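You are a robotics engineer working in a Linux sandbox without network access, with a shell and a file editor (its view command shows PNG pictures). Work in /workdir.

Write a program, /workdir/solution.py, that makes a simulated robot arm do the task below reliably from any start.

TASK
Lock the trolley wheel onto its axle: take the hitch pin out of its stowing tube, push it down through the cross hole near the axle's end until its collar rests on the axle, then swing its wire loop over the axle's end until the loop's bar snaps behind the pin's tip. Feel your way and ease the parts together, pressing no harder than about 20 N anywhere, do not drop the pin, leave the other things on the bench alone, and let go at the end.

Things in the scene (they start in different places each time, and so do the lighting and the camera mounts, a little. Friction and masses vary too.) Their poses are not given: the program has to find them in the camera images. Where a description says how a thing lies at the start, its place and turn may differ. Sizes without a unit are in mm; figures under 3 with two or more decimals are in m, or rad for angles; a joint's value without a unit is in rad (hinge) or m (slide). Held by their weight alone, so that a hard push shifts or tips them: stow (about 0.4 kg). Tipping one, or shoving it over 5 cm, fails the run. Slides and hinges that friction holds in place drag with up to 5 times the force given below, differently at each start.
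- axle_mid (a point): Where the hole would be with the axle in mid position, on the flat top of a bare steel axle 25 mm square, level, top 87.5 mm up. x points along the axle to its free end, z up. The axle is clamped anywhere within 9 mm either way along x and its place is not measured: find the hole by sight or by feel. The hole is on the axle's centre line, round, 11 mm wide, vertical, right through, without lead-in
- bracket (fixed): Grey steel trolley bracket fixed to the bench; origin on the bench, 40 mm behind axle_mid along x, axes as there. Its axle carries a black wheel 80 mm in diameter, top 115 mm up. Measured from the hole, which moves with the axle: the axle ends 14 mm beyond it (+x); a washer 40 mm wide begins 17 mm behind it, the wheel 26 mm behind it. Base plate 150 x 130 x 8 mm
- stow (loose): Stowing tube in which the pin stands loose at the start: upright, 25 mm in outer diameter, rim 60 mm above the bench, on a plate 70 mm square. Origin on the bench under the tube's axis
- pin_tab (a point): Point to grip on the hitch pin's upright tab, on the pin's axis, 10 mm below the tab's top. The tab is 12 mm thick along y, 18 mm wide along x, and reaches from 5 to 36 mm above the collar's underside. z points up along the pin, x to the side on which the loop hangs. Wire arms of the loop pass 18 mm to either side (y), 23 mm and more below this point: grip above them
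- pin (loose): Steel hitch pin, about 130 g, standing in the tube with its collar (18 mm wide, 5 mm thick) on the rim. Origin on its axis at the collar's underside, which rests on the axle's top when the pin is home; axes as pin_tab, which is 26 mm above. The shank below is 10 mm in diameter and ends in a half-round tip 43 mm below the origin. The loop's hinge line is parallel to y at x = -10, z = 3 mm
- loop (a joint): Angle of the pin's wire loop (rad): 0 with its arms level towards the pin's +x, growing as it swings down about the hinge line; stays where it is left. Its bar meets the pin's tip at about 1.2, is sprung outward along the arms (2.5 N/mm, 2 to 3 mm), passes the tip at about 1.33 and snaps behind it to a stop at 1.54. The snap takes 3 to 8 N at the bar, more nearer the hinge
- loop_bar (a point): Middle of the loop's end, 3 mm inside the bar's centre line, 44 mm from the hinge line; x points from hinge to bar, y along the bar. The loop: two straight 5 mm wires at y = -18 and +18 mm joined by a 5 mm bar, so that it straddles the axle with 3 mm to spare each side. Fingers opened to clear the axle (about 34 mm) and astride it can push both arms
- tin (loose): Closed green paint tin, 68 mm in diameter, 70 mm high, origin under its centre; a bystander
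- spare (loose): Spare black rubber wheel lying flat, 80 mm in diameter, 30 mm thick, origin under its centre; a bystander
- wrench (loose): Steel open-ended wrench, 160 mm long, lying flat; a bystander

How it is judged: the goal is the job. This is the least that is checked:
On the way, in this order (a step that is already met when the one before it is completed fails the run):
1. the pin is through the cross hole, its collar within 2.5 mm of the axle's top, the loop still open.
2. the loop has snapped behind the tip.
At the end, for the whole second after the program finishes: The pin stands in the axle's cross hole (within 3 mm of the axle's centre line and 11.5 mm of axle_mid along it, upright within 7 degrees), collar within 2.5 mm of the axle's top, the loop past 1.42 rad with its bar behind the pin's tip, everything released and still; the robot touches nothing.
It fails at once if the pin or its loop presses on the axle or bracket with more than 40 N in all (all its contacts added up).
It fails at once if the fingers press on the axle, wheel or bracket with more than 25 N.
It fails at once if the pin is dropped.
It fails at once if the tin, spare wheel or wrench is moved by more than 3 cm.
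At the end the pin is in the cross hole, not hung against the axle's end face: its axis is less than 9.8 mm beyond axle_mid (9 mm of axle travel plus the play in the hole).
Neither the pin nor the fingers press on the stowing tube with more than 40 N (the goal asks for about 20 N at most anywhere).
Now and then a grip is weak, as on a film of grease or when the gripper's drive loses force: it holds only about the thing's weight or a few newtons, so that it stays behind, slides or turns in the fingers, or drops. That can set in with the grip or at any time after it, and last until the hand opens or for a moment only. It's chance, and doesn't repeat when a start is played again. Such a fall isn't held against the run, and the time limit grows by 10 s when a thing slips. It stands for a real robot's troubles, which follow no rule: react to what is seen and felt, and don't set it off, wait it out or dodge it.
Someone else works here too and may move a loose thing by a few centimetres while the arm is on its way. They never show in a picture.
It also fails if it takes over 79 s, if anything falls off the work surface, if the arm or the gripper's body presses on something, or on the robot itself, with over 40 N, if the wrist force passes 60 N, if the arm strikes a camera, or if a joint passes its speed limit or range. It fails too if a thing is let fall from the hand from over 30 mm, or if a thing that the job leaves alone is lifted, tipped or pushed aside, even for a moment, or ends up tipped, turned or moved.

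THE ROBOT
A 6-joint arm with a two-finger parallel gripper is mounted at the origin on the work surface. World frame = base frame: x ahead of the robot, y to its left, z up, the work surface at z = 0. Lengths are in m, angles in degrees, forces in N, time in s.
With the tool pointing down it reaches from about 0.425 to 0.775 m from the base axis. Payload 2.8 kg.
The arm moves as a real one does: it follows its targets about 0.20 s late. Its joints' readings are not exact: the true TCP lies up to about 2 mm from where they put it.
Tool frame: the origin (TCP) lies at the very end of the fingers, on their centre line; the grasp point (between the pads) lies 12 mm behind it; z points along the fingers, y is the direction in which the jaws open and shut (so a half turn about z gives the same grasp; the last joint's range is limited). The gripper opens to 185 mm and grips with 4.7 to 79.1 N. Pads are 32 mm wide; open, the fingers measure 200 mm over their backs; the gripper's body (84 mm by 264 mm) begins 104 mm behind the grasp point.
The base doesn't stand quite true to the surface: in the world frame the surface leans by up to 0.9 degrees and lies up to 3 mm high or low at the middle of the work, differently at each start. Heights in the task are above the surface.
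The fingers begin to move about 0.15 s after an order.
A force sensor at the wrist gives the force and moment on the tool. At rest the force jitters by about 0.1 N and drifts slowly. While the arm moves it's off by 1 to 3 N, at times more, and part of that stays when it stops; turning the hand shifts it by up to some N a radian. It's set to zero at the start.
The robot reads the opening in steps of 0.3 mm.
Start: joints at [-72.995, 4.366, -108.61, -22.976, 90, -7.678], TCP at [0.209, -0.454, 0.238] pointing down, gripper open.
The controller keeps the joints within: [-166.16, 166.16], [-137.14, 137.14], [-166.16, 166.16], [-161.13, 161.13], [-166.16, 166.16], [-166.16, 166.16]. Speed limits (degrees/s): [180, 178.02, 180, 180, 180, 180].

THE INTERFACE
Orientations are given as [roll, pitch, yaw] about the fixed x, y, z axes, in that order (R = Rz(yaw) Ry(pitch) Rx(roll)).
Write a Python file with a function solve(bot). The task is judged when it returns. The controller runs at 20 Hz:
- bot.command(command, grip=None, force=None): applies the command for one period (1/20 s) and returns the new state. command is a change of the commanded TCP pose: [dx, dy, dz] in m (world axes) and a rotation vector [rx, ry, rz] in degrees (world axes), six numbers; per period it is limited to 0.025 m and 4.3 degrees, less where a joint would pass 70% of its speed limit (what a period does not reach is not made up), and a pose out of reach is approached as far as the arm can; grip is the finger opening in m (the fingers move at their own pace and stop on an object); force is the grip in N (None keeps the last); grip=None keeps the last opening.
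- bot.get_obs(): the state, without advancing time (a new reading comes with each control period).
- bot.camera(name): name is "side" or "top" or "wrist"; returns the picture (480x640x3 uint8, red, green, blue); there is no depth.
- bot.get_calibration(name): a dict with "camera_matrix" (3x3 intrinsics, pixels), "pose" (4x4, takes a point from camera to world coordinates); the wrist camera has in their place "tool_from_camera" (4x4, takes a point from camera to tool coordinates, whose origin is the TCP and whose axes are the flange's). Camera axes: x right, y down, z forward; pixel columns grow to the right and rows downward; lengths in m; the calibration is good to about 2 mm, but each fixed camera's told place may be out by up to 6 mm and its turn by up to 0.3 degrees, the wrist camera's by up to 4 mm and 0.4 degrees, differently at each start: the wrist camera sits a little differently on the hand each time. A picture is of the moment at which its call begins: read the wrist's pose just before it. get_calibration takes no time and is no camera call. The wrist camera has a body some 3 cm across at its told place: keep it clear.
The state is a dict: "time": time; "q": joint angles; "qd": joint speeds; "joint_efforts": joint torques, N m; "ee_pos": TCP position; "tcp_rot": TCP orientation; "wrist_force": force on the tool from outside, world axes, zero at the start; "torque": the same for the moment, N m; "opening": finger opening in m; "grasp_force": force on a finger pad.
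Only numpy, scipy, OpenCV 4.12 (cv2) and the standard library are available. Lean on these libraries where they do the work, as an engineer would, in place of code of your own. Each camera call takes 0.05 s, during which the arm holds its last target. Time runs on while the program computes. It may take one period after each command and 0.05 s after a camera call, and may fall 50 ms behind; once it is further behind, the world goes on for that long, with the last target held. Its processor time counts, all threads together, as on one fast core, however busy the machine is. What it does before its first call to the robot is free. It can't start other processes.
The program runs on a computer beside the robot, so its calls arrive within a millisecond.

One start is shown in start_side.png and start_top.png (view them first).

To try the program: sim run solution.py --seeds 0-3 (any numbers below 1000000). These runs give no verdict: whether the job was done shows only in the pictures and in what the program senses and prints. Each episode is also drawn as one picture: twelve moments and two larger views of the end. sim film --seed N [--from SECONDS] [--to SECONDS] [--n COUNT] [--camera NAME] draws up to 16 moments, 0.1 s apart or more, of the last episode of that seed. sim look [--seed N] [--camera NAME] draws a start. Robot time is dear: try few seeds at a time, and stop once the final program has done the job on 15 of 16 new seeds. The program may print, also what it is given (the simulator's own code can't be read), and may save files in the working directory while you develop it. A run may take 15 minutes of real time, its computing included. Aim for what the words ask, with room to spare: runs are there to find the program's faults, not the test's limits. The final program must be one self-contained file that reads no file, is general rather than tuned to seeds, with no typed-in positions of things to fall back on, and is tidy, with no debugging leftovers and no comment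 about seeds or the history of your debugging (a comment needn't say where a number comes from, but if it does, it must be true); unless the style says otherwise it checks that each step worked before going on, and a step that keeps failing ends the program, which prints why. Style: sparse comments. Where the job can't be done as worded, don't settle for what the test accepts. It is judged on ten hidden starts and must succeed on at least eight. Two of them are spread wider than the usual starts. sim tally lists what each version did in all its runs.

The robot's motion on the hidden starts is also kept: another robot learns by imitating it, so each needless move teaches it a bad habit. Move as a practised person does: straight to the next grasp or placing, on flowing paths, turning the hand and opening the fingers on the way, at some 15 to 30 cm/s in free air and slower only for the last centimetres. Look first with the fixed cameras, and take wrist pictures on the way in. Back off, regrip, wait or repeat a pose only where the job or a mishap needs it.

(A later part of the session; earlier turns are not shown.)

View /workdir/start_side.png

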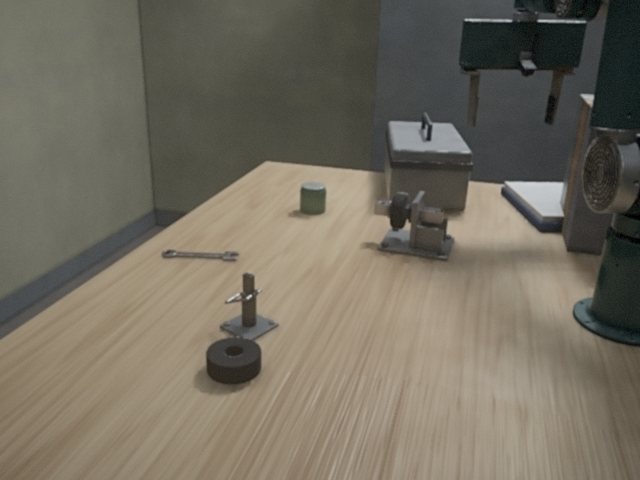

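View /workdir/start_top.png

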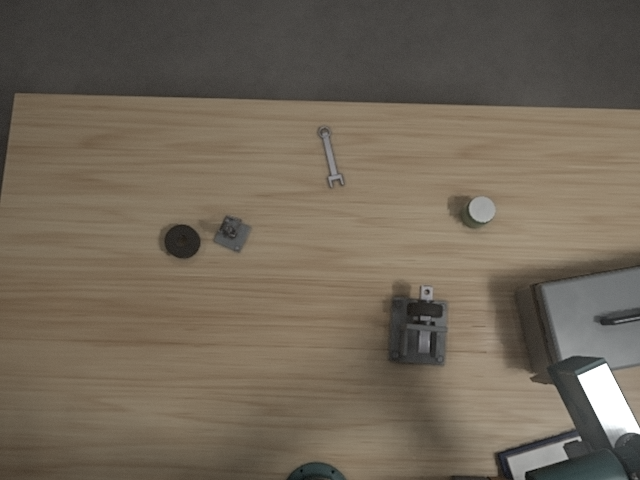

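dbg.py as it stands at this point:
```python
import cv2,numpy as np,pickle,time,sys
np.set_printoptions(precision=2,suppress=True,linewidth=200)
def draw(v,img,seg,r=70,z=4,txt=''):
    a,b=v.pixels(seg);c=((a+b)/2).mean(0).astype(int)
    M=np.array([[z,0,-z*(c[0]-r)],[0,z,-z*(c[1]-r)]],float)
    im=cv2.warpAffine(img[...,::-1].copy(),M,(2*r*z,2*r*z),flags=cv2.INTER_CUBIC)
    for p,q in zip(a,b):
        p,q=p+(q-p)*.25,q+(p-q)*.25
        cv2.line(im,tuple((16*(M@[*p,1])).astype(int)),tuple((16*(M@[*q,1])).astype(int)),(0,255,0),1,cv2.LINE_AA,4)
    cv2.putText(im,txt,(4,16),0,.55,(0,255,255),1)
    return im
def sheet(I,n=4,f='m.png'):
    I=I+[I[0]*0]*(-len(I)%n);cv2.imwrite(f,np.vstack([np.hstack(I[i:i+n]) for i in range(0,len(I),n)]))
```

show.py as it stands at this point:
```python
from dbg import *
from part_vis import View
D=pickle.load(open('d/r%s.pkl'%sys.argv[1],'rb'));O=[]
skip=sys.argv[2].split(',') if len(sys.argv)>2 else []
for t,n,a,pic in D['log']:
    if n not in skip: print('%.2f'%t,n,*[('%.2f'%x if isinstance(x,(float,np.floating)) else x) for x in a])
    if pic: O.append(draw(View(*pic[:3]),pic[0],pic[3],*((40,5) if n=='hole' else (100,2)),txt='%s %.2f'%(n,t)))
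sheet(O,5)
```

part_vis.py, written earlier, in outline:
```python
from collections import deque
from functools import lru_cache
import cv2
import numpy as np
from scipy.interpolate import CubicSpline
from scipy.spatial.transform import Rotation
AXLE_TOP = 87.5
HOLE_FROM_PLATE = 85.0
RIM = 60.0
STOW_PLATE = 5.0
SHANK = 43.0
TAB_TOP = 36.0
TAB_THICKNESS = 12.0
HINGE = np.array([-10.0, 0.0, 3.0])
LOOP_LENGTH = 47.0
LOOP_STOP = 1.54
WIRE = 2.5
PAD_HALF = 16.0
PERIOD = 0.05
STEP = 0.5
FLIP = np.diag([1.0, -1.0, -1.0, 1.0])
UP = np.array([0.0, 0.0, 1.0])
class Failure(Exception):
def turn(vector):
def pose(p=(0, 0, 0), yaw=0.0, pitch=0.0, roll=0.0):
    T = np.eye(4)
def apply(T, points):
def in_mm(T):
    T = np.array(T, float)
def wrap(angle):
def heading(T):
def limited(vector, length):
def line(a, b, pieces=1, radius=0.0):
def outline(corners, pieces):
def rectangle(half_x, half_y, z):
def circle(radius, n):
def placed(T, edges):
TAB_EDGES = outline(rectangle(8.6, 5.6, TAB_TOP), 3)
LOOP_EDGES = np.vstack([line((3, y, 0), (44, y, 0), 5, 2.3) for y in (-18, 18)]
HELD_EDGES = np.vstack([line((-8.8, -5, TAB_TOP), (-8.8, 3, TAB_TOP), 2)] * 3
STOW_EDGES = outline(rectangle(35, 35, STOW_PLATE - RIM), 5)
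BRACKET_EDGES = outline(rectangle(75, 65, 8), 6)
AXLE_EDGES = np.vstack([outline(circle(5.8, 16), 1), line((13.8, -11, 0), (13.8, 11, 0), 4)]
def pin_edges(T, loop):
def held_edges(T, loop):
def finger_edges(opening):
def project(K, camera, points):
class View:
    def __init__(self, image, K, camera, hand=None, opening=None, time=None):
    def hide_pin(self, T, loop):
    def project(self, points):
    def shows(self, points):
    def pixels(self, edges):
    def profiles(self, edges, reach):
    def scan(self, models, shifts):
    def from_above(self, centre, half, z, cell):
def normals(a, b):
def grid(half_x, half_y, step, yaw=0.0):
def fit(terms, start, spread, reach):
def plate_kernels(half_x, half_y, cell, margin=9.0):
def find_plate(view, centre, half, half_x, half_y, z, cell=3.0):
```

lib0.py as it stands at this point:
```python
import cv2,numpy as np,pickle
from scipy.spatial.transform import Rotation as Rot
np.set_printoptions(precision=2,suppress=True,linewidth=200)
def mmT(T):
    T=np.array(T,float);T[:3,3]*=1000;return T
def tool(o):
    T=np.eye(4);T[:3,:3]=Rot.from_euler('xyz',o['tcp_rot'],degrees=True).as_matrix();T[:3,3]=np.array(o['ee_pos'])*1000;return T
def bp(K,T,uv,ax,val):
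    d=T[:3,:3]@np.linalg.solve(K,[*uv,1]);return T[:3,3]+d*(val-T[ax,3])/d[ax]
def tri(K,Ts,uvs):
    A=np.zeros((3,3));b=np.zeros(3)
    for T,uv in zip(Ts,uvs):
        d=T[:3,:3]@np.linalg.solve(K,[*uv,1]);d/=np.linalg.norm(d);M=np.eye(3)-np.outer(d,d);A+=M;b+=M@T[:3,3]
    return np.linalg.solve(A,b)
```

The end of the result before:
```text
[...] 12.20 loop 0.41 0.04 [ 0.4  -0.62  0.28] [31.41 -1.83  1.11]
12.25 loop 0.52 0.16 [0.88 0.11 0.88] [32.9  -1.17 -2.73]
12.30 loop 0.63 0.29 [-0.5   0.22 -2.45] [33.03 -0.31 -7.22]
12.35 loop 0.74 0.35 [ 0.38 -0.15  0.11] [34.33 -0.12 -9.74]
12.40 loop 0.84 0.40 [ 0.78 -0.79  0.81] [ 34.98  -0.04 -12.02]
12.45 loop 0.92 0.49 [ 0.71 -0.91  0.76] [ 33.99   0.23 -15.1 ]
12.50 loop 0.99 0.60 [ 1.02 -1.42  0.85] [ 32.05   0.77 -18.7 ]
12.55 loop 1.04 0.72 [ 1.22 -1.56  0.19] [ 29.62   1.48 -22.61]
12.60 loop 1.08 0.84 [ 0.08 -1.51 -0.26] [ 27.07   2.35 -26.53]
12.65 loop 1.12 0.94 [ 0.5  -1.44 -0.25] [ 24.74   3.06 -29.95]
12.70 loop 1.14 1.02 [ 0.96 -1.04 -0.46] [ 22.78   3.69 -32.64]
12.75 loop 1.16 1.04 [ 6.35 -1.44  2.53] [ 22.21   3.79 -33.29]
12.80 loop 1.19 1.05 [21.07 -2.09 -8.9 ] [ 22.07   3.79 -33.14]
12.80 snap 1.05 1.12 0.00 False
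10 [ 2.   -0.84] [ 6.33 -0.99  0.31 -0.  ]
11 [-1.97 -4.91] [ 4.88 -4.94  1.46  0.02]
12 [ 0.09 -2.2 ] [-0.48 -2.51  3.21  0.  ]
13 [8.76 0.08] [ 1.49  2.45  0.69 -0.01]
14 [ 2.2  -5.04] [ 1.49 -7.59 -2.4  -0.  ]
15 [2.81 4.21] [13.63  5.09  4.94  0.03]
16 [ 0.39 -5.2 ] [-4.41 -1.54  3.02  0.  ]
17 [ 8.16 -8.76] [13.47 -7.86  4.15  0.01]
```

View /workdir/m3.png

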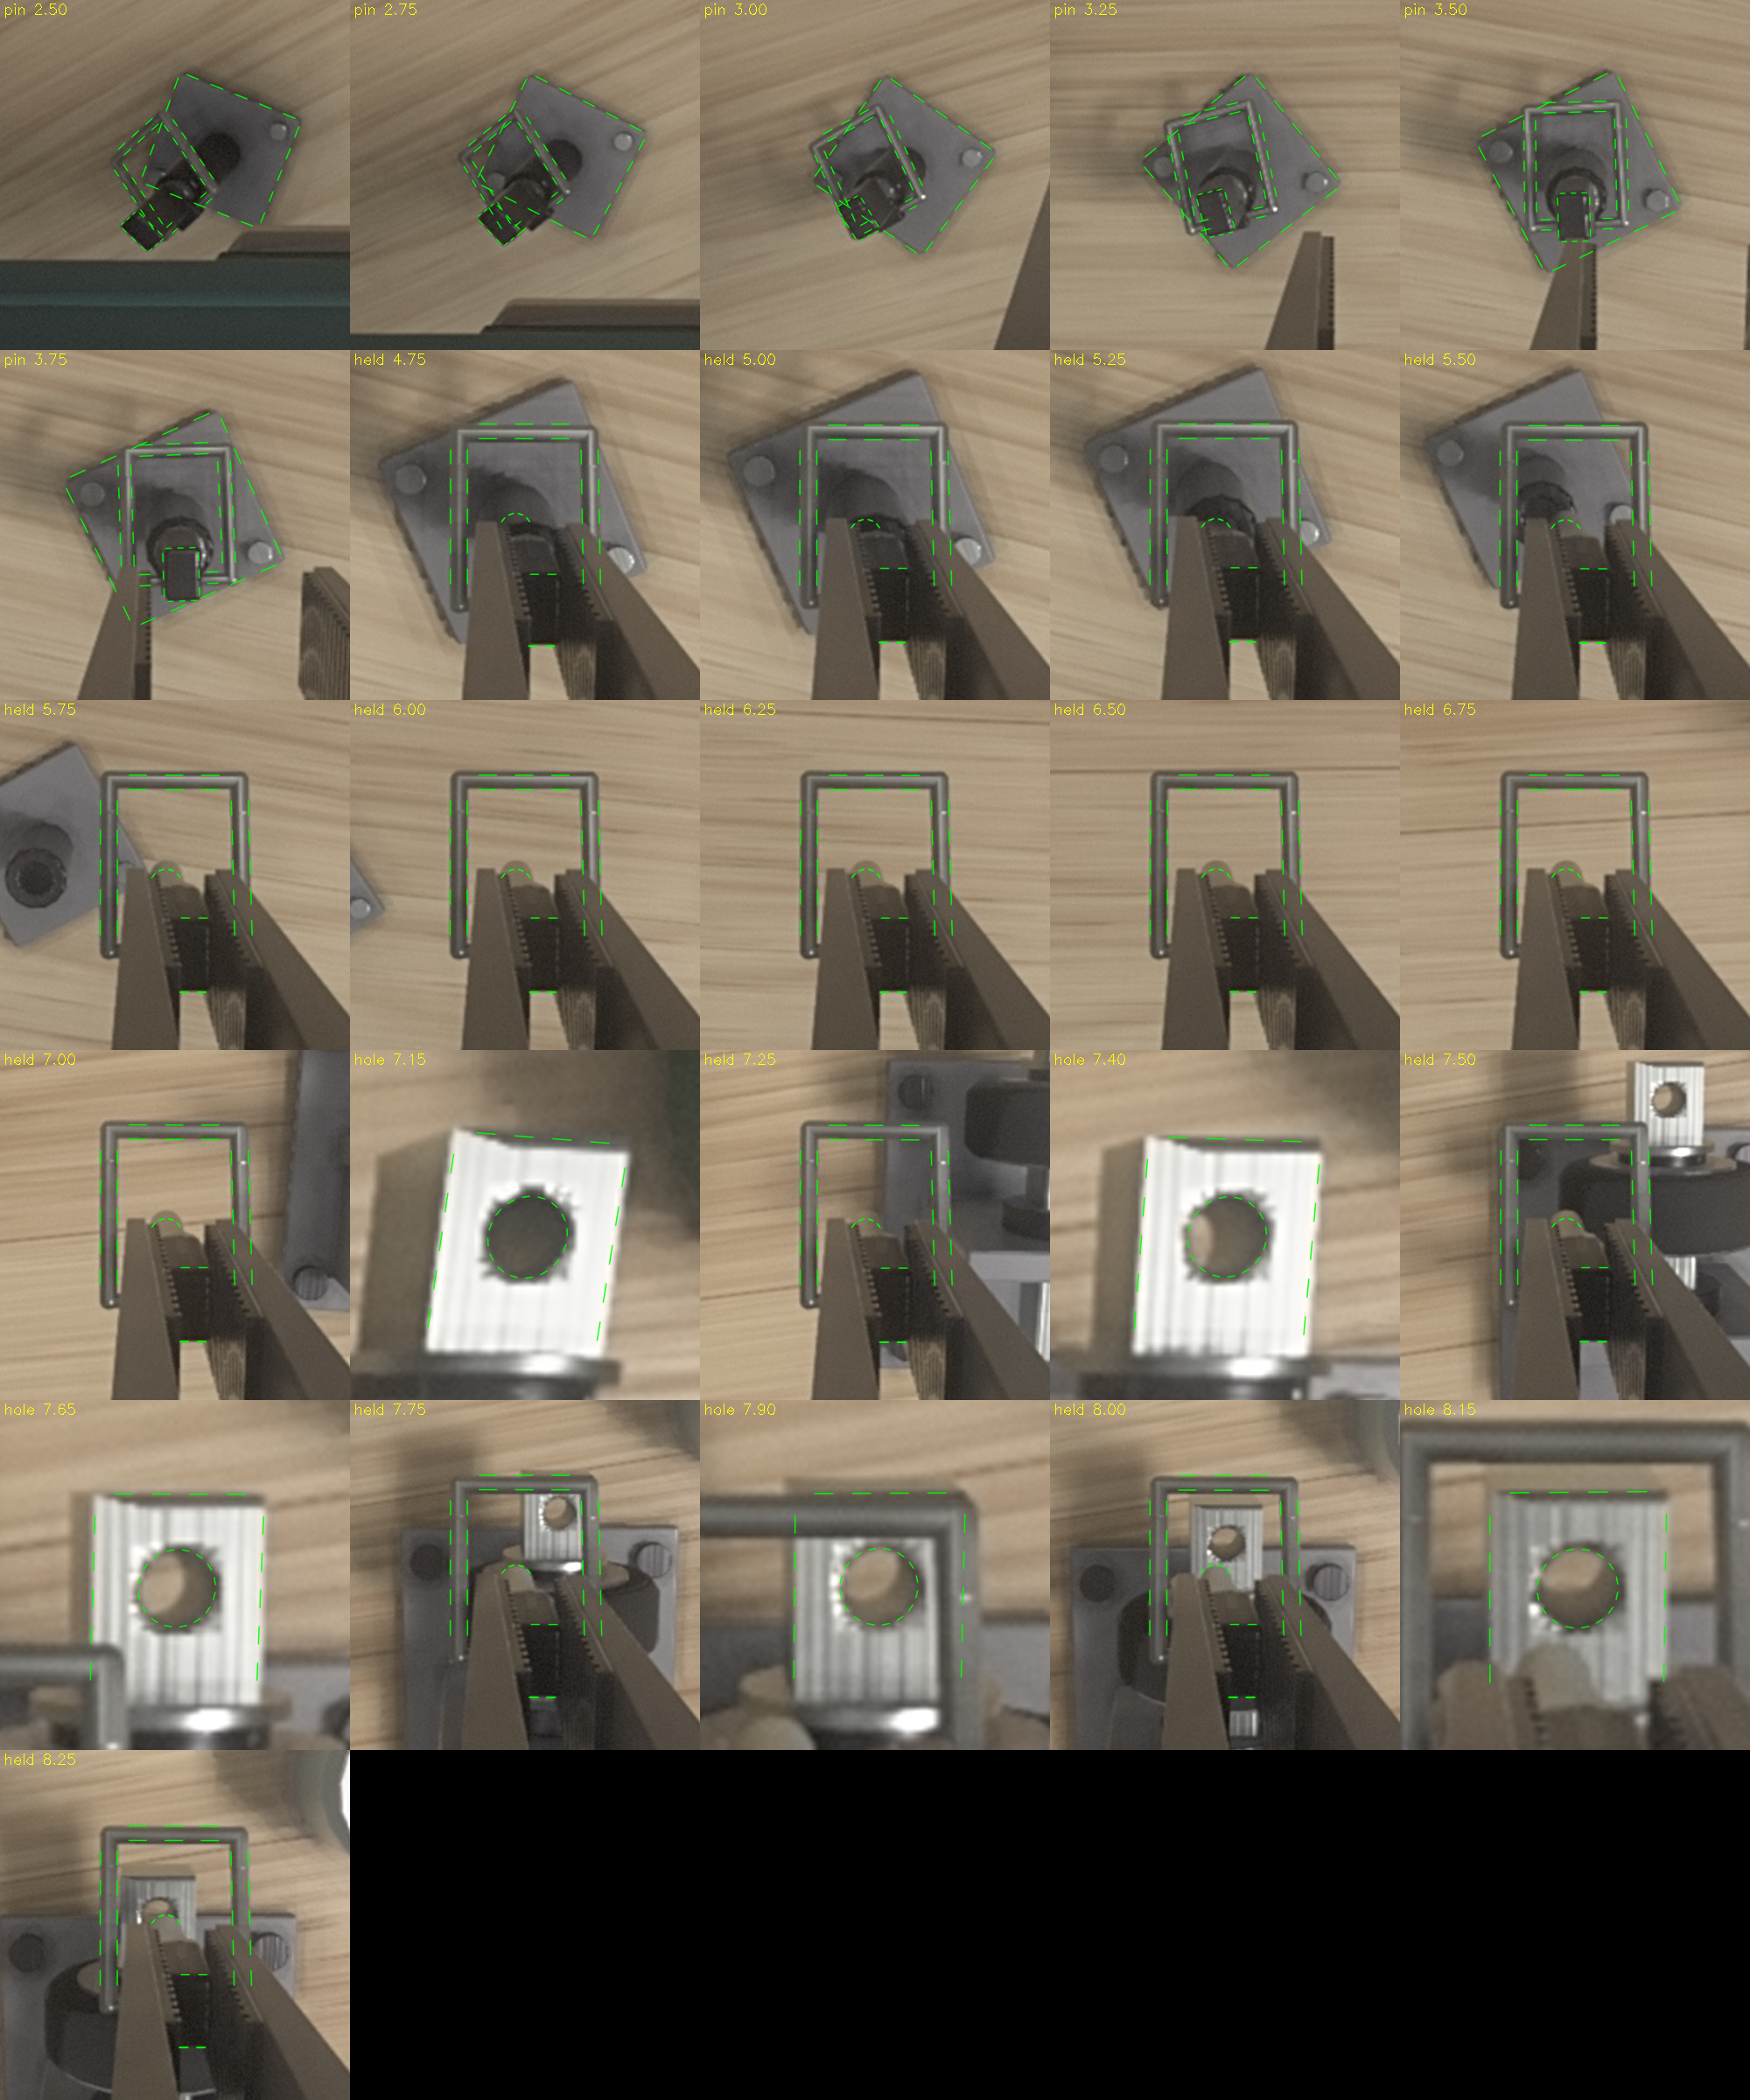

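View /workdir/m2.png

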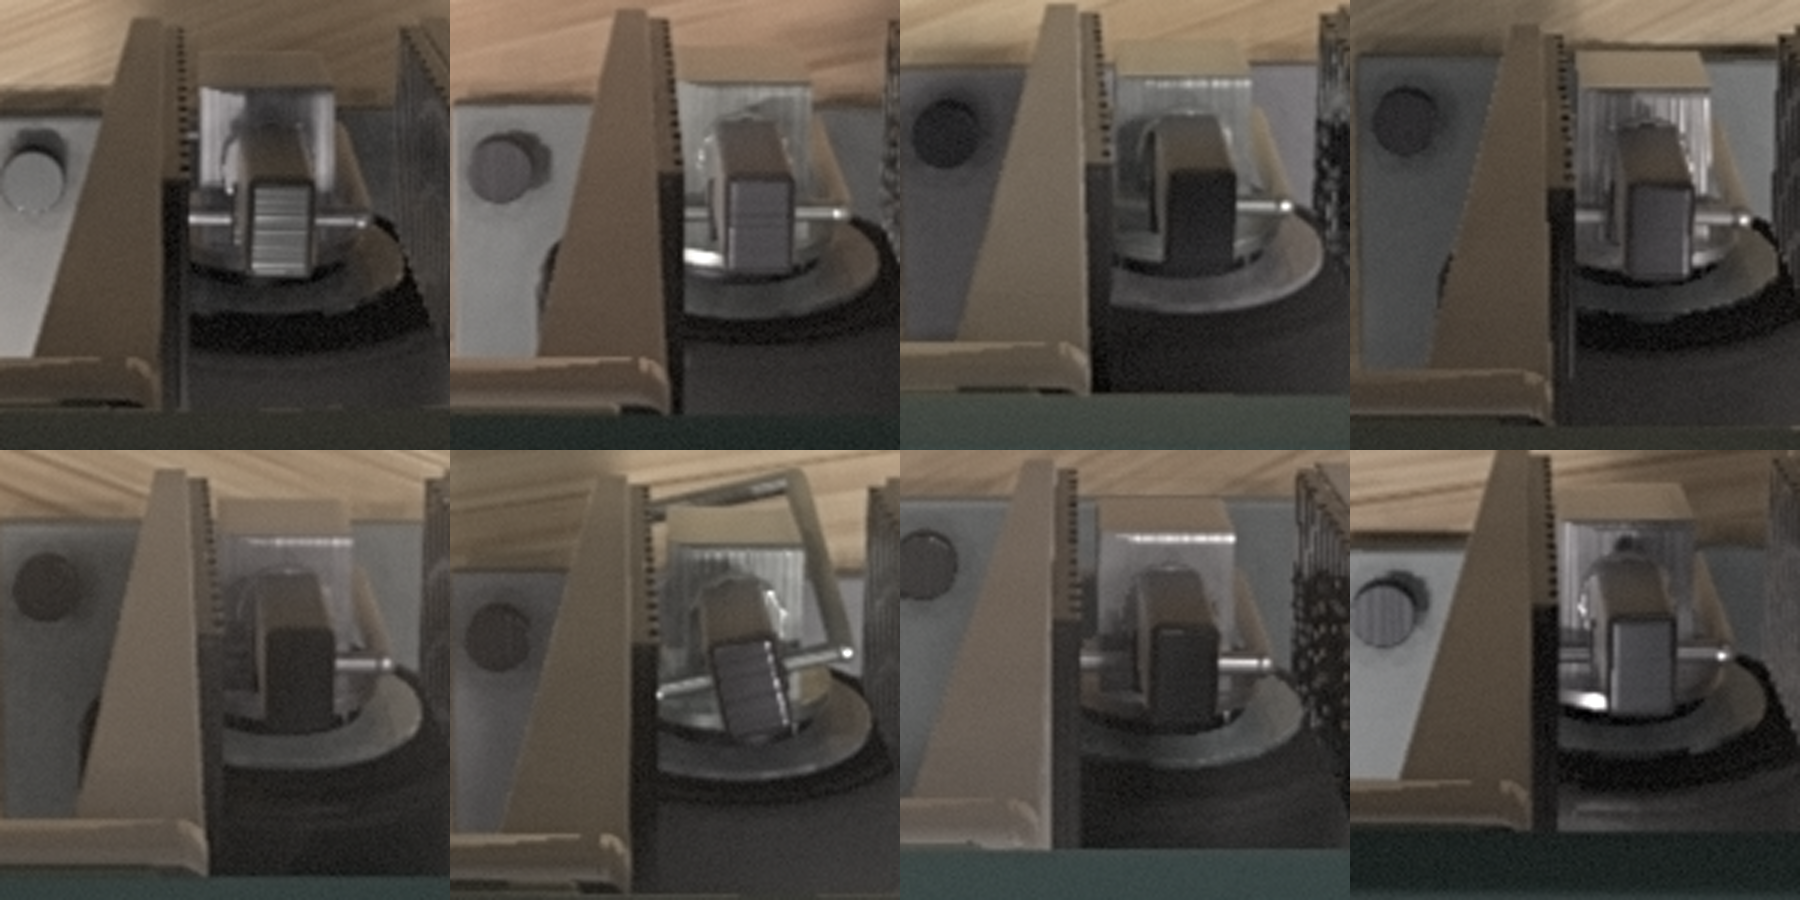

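```bash
cd /workdir; cat > ident2.py <<'E'
from dbg import *
from scipy.signal import lfilter
def load(n):
    D=pickle.load(open('d/r%s.pkl'%n,'rb'));o0=D['pics'][0][1]
    t=np.array([o['time'] for o in D['states']]);C=np.cumsum([c[:3] for c,k in D['cmds']],0)*1e3+o0['ee_pos']*1e3
    P=np.array([o['ee_pos'] for o in D['states']])*1e3
    x=np.maximum(t[:,None]-(t[None,:]-.05)-.1,0)/.07;Wt=1-(1+x)*np.exp(-x)
    M=o0['ee_pos']*1e3+Wt@np.diff(np.vstack([o0['ee_pos']*1e3,C]),axis=0)
    return t,C,P,M,D
if __name__=='__main__':
  W=1900;img=np.full((300*len(sys.argv[1:]),W,3),255,np.uint8)
  for k,n in enumerate(sys.argv[1:]):
    t,C,P,M,D=load(n);u=P[:,:2]/np.linalg.norm(P[:,:2],axis=1)[:,None];tg=u[:,::-1]*(-1,1)
    V=np.gradient(M,t,axis=0);F=np.array([o['wrist_force'] for o in D['states']])
    for i,d in enumerate((tg,u)):
        e=((P-M)[:,:2]*d).sum(1);v=(V[:,:2]*d).sum(1)
        y0=k*300+75+i*150;cv2.line(img,(0,y0),(W,y0),(200,200,200))
        for m in(-2,2):cv2.line(img,(0,y0+m*20),(W,y0+m*20),(225,225,225))
        cv2.polylines(img,[np.c_[t*120,y0-e*20].astype(np.int32)],False,(255,0,0),1,cv2.LINE_AA)
        cv2.polylines(img,[np.c_[t*120,y0-np.arcsinh(v/2)*10].astype(np.int32)],False,(0,0,255),1,cv2.LINE_AA)
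    for l in D['log']:
        if l[1] in('close','insert','seat','snap'):cv2.line(img,(int(l[0]*120),k*300),(int(l[0]*120),k*300+300),(0,160,0))
  cv2.imwrite('m.png',img)
E
python3 ident2.py 15 16 13 9 10
```

View /workdir/m.png

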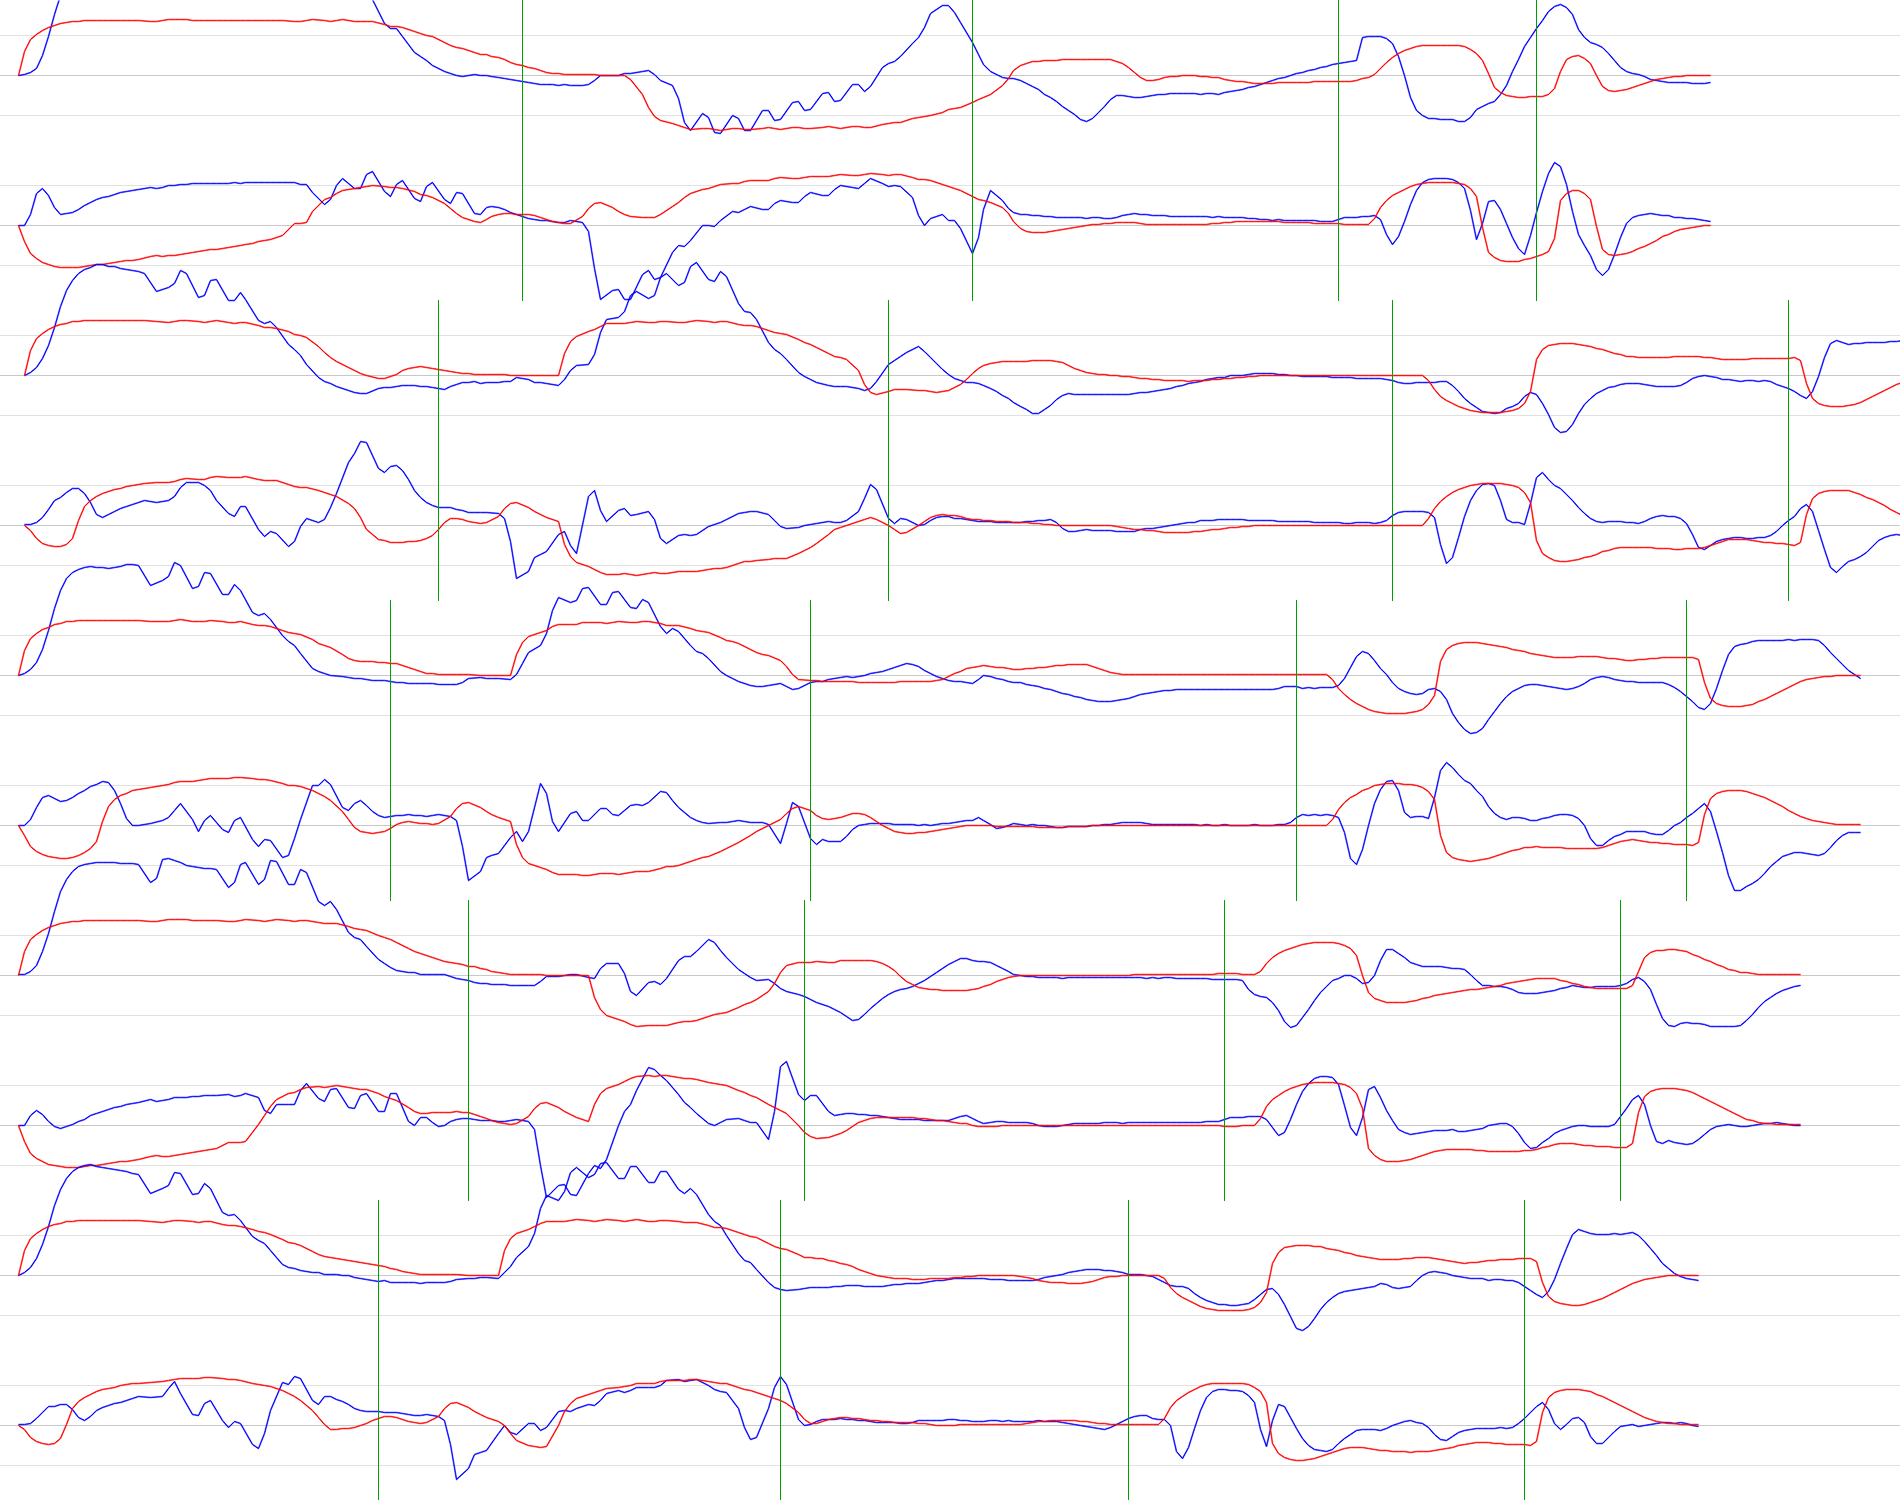

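```bash
cd /workdir; python3 show.py 13 stow,loop,ins | tail -42;python3 show.py 13 stow,loop | grep ins | awk 'NR%2==0' | cut -c1-70 | tail -28;  python3 show.py 16 stow,loop,ins | tail -45;python3 show.py 16 stow,loop | grep ins | awk 'NR%2==0' | cut -c1-70| tail -30
cat > zz.py <<'E'
from dbg import *
from part_vis import *
from lib0 import tool
def ray(views,E,fin,yaw,dz):
    A=[];b=[]
    for v in views:
        p=np.r_[fin[:2],yaw]
        for _ in range(2):p,q=fit([(v,lambda p:placed(pose((p[0],p[1],fin[2]),p[2]),E))],p,(1,1,.02),5)
        pt=np.r_[p[:2],fin[2]-dz];d=pt-v.camera[:3,3];d/=d[2]
        for k in (0,1):
            a=np.zeros(3);a[k]=1;a[2]=-d[k];A.append(a);b.append(pt[k]-d[k]*pt[2])
    return np.linalg.lstsq(np.array(A),np.array(b),rcond=None)[0][2]+dz
for n in range(4,18):
    D=pickle.load(open('d/r%s.pkl'%n,'rb'))
    def V(name):
        o=[]
        for l in D['log']:
            if l[1]==name:
                im,K,cam,_=l[3];s=[p[1] for p in D['pics'] if p[2] is im][0];o.append(View(im,K,cam,tool(s)@FLIP,s['opening']*1e3))
        return o
    L={l[1]:l for l in D['log']};pin=L['pin'][2][0];hole=L['hole'][2][0];held=L['seat'][2][2];g=L['gripped'][2][0]
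    pv=V('pin');zr=ray(pv,STOW_EDGES,pin,pin[5],55)
    zp=fit([(v,lambda p:placed(pose(p[:3],p[3]),STOW_EDGES)) for v in pv[-4:]],pin[[0,1,2,5]],(1,1,3,.02),6)[0][2]
    hv=V('held');Z=[]
    for v in hv[3:]:
        p,q=fit([(v,lambda p:held_edges(v.hand@pose(p[:3]),p[3]))],(*held[:3],pin[4]),(1,.3,2.5,.06),8);Z.append(p[2])
    handz=hole[2]-L['seat'][2][0]+43-held[2]
    print(n,'held z: pregrasp %.1f rays %.1f plate %.1f inhand %.1f +-%.1f'%(g[2],g[2]+zr-pin[2],g[2]+zp-pin[2],np.median(Z),np.std(Z)),' from hole: fit %.1f rays %.1f'%(hole[2]-handz,ray(V('hole'),AXLE_EDGES,hole,hole[3],0)-handz))
E
python3 zz.py
```

```text
0.00 survey [440.54  84.45  87.5   -0.46] [ 573.   -174.     60.     -0.79]
1.15 cal [3.84 1.5  1.15 0.  ] 1.78
1.40 pin [ 579.68 -174.96   58.84   -0.63    0.11   -0.8     0.02    0.02] 0.48
1.65 pin [ 580.92 -173.93   57.47   -0.63    0.13   -0.81    0.     -0.08] 0.42
1.90 pin [ 582.31 -172.7    55.18   -0.63    0.15   -0.81   -0.03   -0.11] 0.41
2.15 pin [ 582.15 -172.6    53.12   -0.65    0.08   -0.81    0.     -0.09] 0.40
2.40 pin [ 581.99 -173.4    55.74   -0.64    0.13   -0.81   -0.1    -0.21] 0.41
2.65 pin [ 581.76 -173.92   56.13   -0.63    0.12   -0.82   -0.2    -0.09] 0.43
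3.25 close
3.60 gripped [  0.59   0.26 -14.83] 11.86 19.98
3.65 held [  0.12   0.08 -14.92   0.     0.14] 0.52 [ -0.06  -0.13 -15.26   0.09   0.12] 0.69 0.67
3.90 held [ -0.04  -0.06 -15.3    0.09   0.11] 0.60 [  0.02  -0.07 -15.22   0.1    0.12] 0.63 0.64
4.15 held [  0.03  -0.09 -15.27   0.09   0.12] 0.59 [ -0.18  -0.17 -16.7    0.06   0.11] 0.64 0.58
4.40 held [  0.17  -0.19 -15.37   0.09   0.12] 0.61 [  0.2   -0.14 -13.76  -0.01   0.12] 0.94 0.68
4.65 held [  0.38  -0.07 -13.81  -0.01   0.11] 0.95 [  0.41  -0.07 -13.91  -0.01   0.11] 0.95 0.88
4.90 held [  0.39  -0.02 -13.83  -0.01   0.11] 1.09 [  0.39  -0.04 -13.26  -0.     0.12] 1.09 0.92
5.15 held [  0.24  -0.06 -13.78  -0.01   0.11] 1.11 [  0.29  -0.05 -13.28  -0.     0.11] 1.12 0.93
5.40 held [  0.23  -0.07 -13.77  -0.01   0.11] 1.08 [  0.37  -0.05 -13.24  -0.     0.11] 1.09 0.92
5.50 holescan 1.00 0.90 [-0.55  3.4   0.  ]
5.55 hole [440.13  87.97  83.25  -0.46] 0.72
5.65 held [  0.43  -0.06 -13.84  -0.01   0.11] 1.03 [  0.36  -0.06 -13.78  -0.01   0.11] 1.03 0.79
5.90 held [  0.51  -0.06 -13.9   -0.01   0.11] 0.86 [  0.34  -0.06 -13.84  -0.02   0.11] 0.88 0.69
6.15 held [  0.26   0.09 -13.92  -0.01   0.12] 0.61 [  0.01   0.05 -15.54  -0.     0.12] 0.64 0.67
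6.25 holescan 0.77 0.88 [-0.17 -1.25  0.  ]
6.30 hole [441.55  87.08  86.75  -0.46] 0.81
6.40 held [  0.24   0.13 -13.95  -0.01   0.14] 0.70 [  0.11   0.08 -14.84  -0.01   0.13] 0.70 0.71
6.50 holescan 0.80 0.90 [ 0. -1.  0.]
6.55 hole [441.91  86.89  87.83  -0.46] 0.85
6.65 held [  0.39   0.43 -14.01  -0.01   0.13] 0.69 [  0.32   0.36 -14.71  -0.02   0.13] 0.69 0.71
6.75 holescan 0.83 0.91 [0.5 0.  0. ]
6.75 insert
6.80 hole [442.04  86.9   88.19  -0.47] 0.91
6.90 held [  0.31   0.03 -13.82  -0.01   0.13] 0.62 [  0.37   0.08 -13.45  -0.     0.13] 0.62 0.73
10.80 seat 48.59 [-0.28  1.15] [  0.32   0.14 -13.89  -0.01]
14.05 snap 1.58 1.74 1.67 True
8.10 ins 7.73 15.06 [-0.32  0.23  0.91] [ 0.25 -0.72] [-0.42  0.82 -7.
8.20 ins 10.90 18.71 [-3.15  3.7   4.31] [0.11 0.01] [-0.34  0.34 -7.8
8.30 ins 14.99 21.89 [-1.08  3.69  0.56] [-0.39 -0.01] [-0.01  0.47 -6
8.40 ins 18.30 26.52 [-1.93  4.35  1.01] [-0.25  0.01] [-0.16  0.54 -8
8.50 ins 22.16 30.80 [-2.    4.57  0.7 ] [-0.27  0.05] [-0.22  0.68 -8
8.60 ins 26.40 34.97 [-2.2   4.73  0.9 ] [-0.29  0.04] [-0.27  0.87 -8
8.70 ins 30.67 37.65 [-1.8   5.47  1.13] [-0.41  0.07] [-0.26  1.07 -6
8.80 ins 34.34 39.34 [-1.46  5.66  1.28] [-0.55  0.07] [-0.23  1.34 -5
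8.90 ins 36.91 40.34 [-1.19  4.76  0.79] [-0.58  0.13] [-0.27  1.54 -3
9.00 ins 38.62 41.03 [-0.58  2.53  0.43] [-0.6   0.24] [-0.27  1.56 -2
9.10 ins 39.60 41.55 [-0.73  1.66  0.33] [-0.57  0.25] [-0.28  1.48 -1
9.20 ins 40.21 42.07 [-0.44  0.74  0.37] [-0.54  0.26] [-0.28  1.39 -1
9.30 ins 40.72 42.60 [-0.21  0.16  0.18] [-0.5   0.34] [-0.31  1.28 -1
9.40 ins 41.16 43.14 [0.09 0.05 0.07] [-0.42  0.5 ] [-0.37  1.11 -1.98
9.50 ins 41.74 43.68 [ 0.14 -0.23 -0.18] [-0.5   0.65] [-0.3   0.96 -1
9.60 ins 42.37 44.23 [-0.02 -0.02  0.05] [-0.6   0.78] [-0.21  0.83 -1
9.70 ins 42.92 44.78 [ 0.01 -0.29  0.05] [-0.64  0.84] [-0.17  0.77 -1
9.80 ins 43.46 45.32 [-0.11 -0.12  0.21] [-0.64  0.89] [-0.17  0.72 -1
9.90 ins 44.04 45.85 [-0.21 -0.24  0.12] [-0.67  0.9 ] [-0.15  0.71 -1
10.00 ins 44.60 46.39 [-0.11  0.01 -0.  ] [-0.69  0.9 ] [-0.13  0.71 -
10.10 ins 45.13 46.94 [0.06 0.15 0.15] [-0.69  0.9 ] [-0.13  0.71 -1.8
10.20 ins 45.64 47.47 [-0.   -0.24  0.14] [-0.67  0.9 ] [-0.15  0.71 -
10.30 ins 46.19 48.01 [ 0.17 -0.28  0.19] [-0.68  0.9 ] [-0.14  0.71 -
10.40 ins 46.74 48.55 [ 0.13 -0.11  0.07] [-0.69  0.9 ] [-0.13  0.72 -
10.50 ins 47.28 49.10 [ 0.21 -0.03 -0.04] [-0.68  0.9 ] [-0.14  0.71 -
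10.60 ins 47.82 49.65 [ 0.11 -0.23 -0.01] [-0.68  0.91] [-0.14  0.7  -
10.70 ins 48.37 50.19 [ 0.04 -0.15  0.13] [-0.69  1.09] [-0.13  0.56 -
10.80 ins 48.59 50.62 [-2.66 -0.63  5.83] [-0.28  1.15] [-0.48  0.5  -
0.00 survey [472.25  90.75  87.5   -0.45] [ 600. -222.   60.    0.]
1.20 cal [ 1.61 -3.9  -2.72  0.  ] 1.27
2.45 pin [ 601.41 -226.54   58.54   -0.      0.48   -0.05   -0.02   -0.05] 0.38
2.70 pin [ 601.03 -227.18   55.28   -0.01    0.27   -0.06   -0.09    0.06] 0.37
2.95 pin [ 600.26 -227.41   53.73    0.02    0.45   -0.06    0.02    0.21] 0.42
3.20 pin [ 600.39 -227.2    54.33    0.01    0.46   -0.07   -0.13    0.16] 0.46
3.65 close
4.00 gripped [  1.29  -0.77 -14.87] 11.86 19.90
4.05 held [  1.06   0.14 -14.92   0.     0.47] 0.40 [ -0.39   0.14 -14.37   0.05   0.44] 0.58 0.68
4.30 held [ -0.2    0.21 -14.4    0.04   0.45] 0.50 [ -0.56   0.2  -15.27   0.     0.46] 0.55 0.59
4.55 held [ -0.55   0.21 -14.33   0.04   0.43] 0.48 [ -0.21   0.19 -14.89   0.03   0.46] 0.53 0.70
4.80 held [ -0.34   0.18 -14.4    0.04   0.44] 0.42 [  0.58   0.15 -15.96   0.     0.45] 0.64 0.69
5.05 held [  0.48   0.09 -16.02   0.     0.46] 0.59 [  0.43   0.09 -16.14   0.01   0.45] 0.59 0.74
5.30 held [  0.43  -0.   -15.99   0.01   0.46] 0.78 [ -0.73  -0.08 -16.19  -0.02   0.48] 0.84 0.92
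5.55 held [  0.44  -0.01 -16.     0.01   0.46] 0.75 [ -0.68  -0.12 -16.21  -0.02   0.48] 0.84 0.89
5.80 held [  0.22  -0.17 -16.02   0.01   0.51] 0.88 [ -0.44  -0.16 -16.24  -0.01   0.49] 0.90 0.81
5.90 holescan 0.87 0.58 [-7.37  2.22  0.  ]
6.05 held [  0.18  -0.15 -16.01   0.01   0.51] 0.83 [ -0.34  -0.13 -16.45  -0.01   0.5 ] 0.85 0.78
6.15 holescan 1.00 0.71 [-6.99  1.16  0.  ]
6.20 hole [465.49  92.3   81.86  -0.45] 0.42
6.30 held [  0.32  -0.15 -16.03   0.01   0.52] 0.67 [  0.    -0.12 -15.58  -0.01   0.51] 0.69 0.68
6.55 held [  0.35  -0.12 -15.99   0.01   0.52] 0.63 [  0.    -0.13 -15.53  -0.01   0.51] 0.66 0.63
6.80 held [  0.34   0.13 -15.98   0.01   0.52] 0.57 [  0.37   0.2  -14.19  -0.01   0.52] 0.62 0.89
6.90 holescan 0.90 0.88 [ 0.93 -2.67  0.  ]
6.95 hole [467.02  89.52  87.76  -0.45] 0.65
7.05 held [  0.34   0.19 -15.9    0.01   0.52] 0.61 [  1.09   0.26 -11.29  -0.     0.53] 0.70 0.89
7.15 holescan 0.93 0.90 [0.5 0.  0. ]
7.20 hole [467.4   89.41  88.99  -0.45] 0.75
7.30 held [  0.65   0.23 -15.95   0.01   0.53] 0.64 [  0.56   0.23 -14.37  -0.01   0.53] 0.70 0.85
7.40 holescan 0.77 0.85 [ 0.5 -0.5  0. ]
7.40 insert
7.45 hole [467.84  89.21  90.52  -0.45] 0.73
7.55 held [  0.53   0.16 -15.75   0.01   0.53] 0.62 [  0.67   0.24 -13.31  -0.01   0.53] 0.67 0.85
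11.60 seat 49.33 [-0.89  0.55] [  0.51   0.16 -15.85   0.01]
14.90 snap 1.60 2.11 1.79 True
8.65 ins 6.46 12.49 [-0.1   0.23  0.19] [ 0.32 -1.03] [-0.71  2.66 -6.
8.75 ins 8.96 17.28 [-0.79  0.16  1.37] [ 0.26 -0.27] [-0.73  2.15 -8.
8.85 ins 13.01 21.17 [-2.37 -0.55  0.26] [-0.45  0.49] [-0.1   1.39 -8
8.95 ins 17.31 25.92 [-2.01 -0.94  0.24] [-0.67  0.68] [ 0.1   1.16 -8
9.05 ins 21.55 30.58 [-2.66 -2.04  0.96] [-0.6   0.77] [ 0.04  1.05 -9
9.15 ins 26.11 34.76 [-2.58 -2.35  0.54] [-0.65  0.78] [ 0.07  1.03 -8
9.25 ins 30.48 37.68 [-3.21 -2.81  0.92] [-0.66  0.78] [ 0.01  0.96 -7
9.35 ins 34.26 39.39 [-2.76 -3.22  0.52] [-0.76  0.79] [ 0.    0.86 -5
9.45 ins 36.87 40.48 [-3.51 -3.48  0.69] [-0.78  0.76] [-0.07  0.78 -3
9.55 ins 38.51 41.12 [-3.46 -3.98  0.77] [-0.73  0.74] [-0.22  0.66 -2
9.65 ins 39.58 41.61 [-3.39 -3.76  0.98] [-0.79  0.76] [-0.3   0.47 -2
9.75 ins 40.24 42.09 [-3.2  -4.05  0.93] [-0.82  0.74] [-0.38  0.34 -1
9.85 ins 40.71 42.57 [-2.55 -3.59  0.96] [-0.84  0.77] [-0.45  0.16 -1
9.95 ins 41.17 43.05 [-2.2  -3.46  0.83] [-0.93  0.77] [-0.43  0.05 -1
10.05 ins 41.61 43.54 [-1.49 -3.24  0.89] [-0.98  0.77] [-0.42 -0.04 -
10.15 ins 42.08 44.02 [-1.44 -3.25  0.9 ] [-1.03  0.75] [-0.39 -0.07 -
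10.25 ins 42.57 44.50 [-1.01 -3.11  0.99] [-1.1   0.77] [-0.33 -0.12 -
10.35 ins 43.08 44.98 [-0.63 -2.9   0.54] [-1.16  0.74] [-0.28 -0.1  -
10.45 ins 43.59 45.49 [-0.47 -2.94  0.63] [-1.23  0.76] [-0.22 -0.12 -
10.55 ins 44.10 45.99 [-0.58 -2.86  0.83] [-1.26  0.81] [-0.2  -0.16 -
10.65 ins 44.65 46.47 [-0.36 -2.32  0.41] [-1.29  0.77] [-0.19 -0.08 -
10.75 ins 45.19 46.99 [-0.1  -1.78  0.22] [-1.33  0.74] [-0.15 -0.03 -
10.85 ins 45.69 47.52 [-0.02 -1.19  0.36] [-1.32  0.71] [-0.17  0.02 -
10.95 ins 46.24 48.04 [-0.06 -0.78  0.3 ] [-1.34  0.69] [-0.15  0.04 -
11.05 ins 46.78 48.57 [-0.03 -0.37  0.11] [-1.36  0.68] [-0.13  0.06 -
11.15 ins 47.32 49.11 [ 0.06 -0.14  0.16] [-1.38  0.64] [-0.12  0.1  -
11.25 ins 47.86 49.65 [0.03 0.02 0.17] [-1.38  0.62] [-0.11  0.12 -1.7
11.35 ins 48.37 50.18 [ 0.14 -0.19 -0.02] [-1.36  0.59] [-0.14  0.15 -
11.45 ins 48.94 50.73 [ 0.05 -0.14  0.04] [-1.39  0.6 ] [-0.11  0.15 -
11.55 ins 49.33 51.28 [-0.45  0.25  3.32] [-1.19  0.56] [-0.28  0.18 -
4 held z: pregrasp -14.7 rays -12.3 plate -16.0 inhand -14.5 +-0.4  from hole: fit -14.3 rays -14.2
5 held z: pregrasp -14.6 rays -13.2 plate -15.9 inhand -14.6 +-0.3  from hole: fit -14.1 rays -14.7
6 held z: pregrasp -14.6 rays -11.0 plate -14.3 inhand -14.7 +-0.4  from hole: fit -13.5 rays -13.9
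7 held z: pregrasp -14.6 rays -16.8 plate -15.7 inhand -14.5 +-0.2  from hole: fit -15.8 rays -15.5
8 held z: pregrasp -14.8 rays -14.4 plate -15.6 inhand -14.1 +-0.4  from hole: fit -13.8 rays -13.7
9 held z: pregrasp -14.7 rays -13.7 plate -15.8 inhand -13.4 +-0.9  from hole: fit -11.7 rays -10.2
10 held z: pregrasp -14.6 rays -12.8 plate -16.6 inhand -12.5 +-1.1  from hole: fit -14.2 rays -14.4
11 held z: pregrasp -14.7 rays -13.7 plate -18.5 inhand -15.1 +-0.7  from hole: fit -13.3 rays -13.0
12 held z: pregrasp -14.6 rays -14.2 plate -15.5 inhand -15.8 +-0.5  from hole: fit -16.4 rays -17.0
13 held z: pregrasp -14.8 rays -14.6 plate -16.7 inhand -13.2 +-0.4  from hole: fit -8.3 rays -8.1
14 held z: pregrasp -14.8 rays -12.7 plate -17.0 inhand -15.3 +-0.3  from hole: fit -18.4 rays -15.4
15 held z: pregrasp -14.6 rays -13.6 plate -14.0 inhand -12.9 +-0.3  from hole: fit -12.4 rays -12.9
16 held z: pregrasp -14.9 rays -8.3 plate -15.9 inhand -14.7 +-0.9  from hole: fit -9.5 rays -11.6
17 held z: pregrasp -14.7 rays -13.5 plate -18.1 inhand -14.4 +-1.0  from hole: fit -12.6 rays -13.7
```

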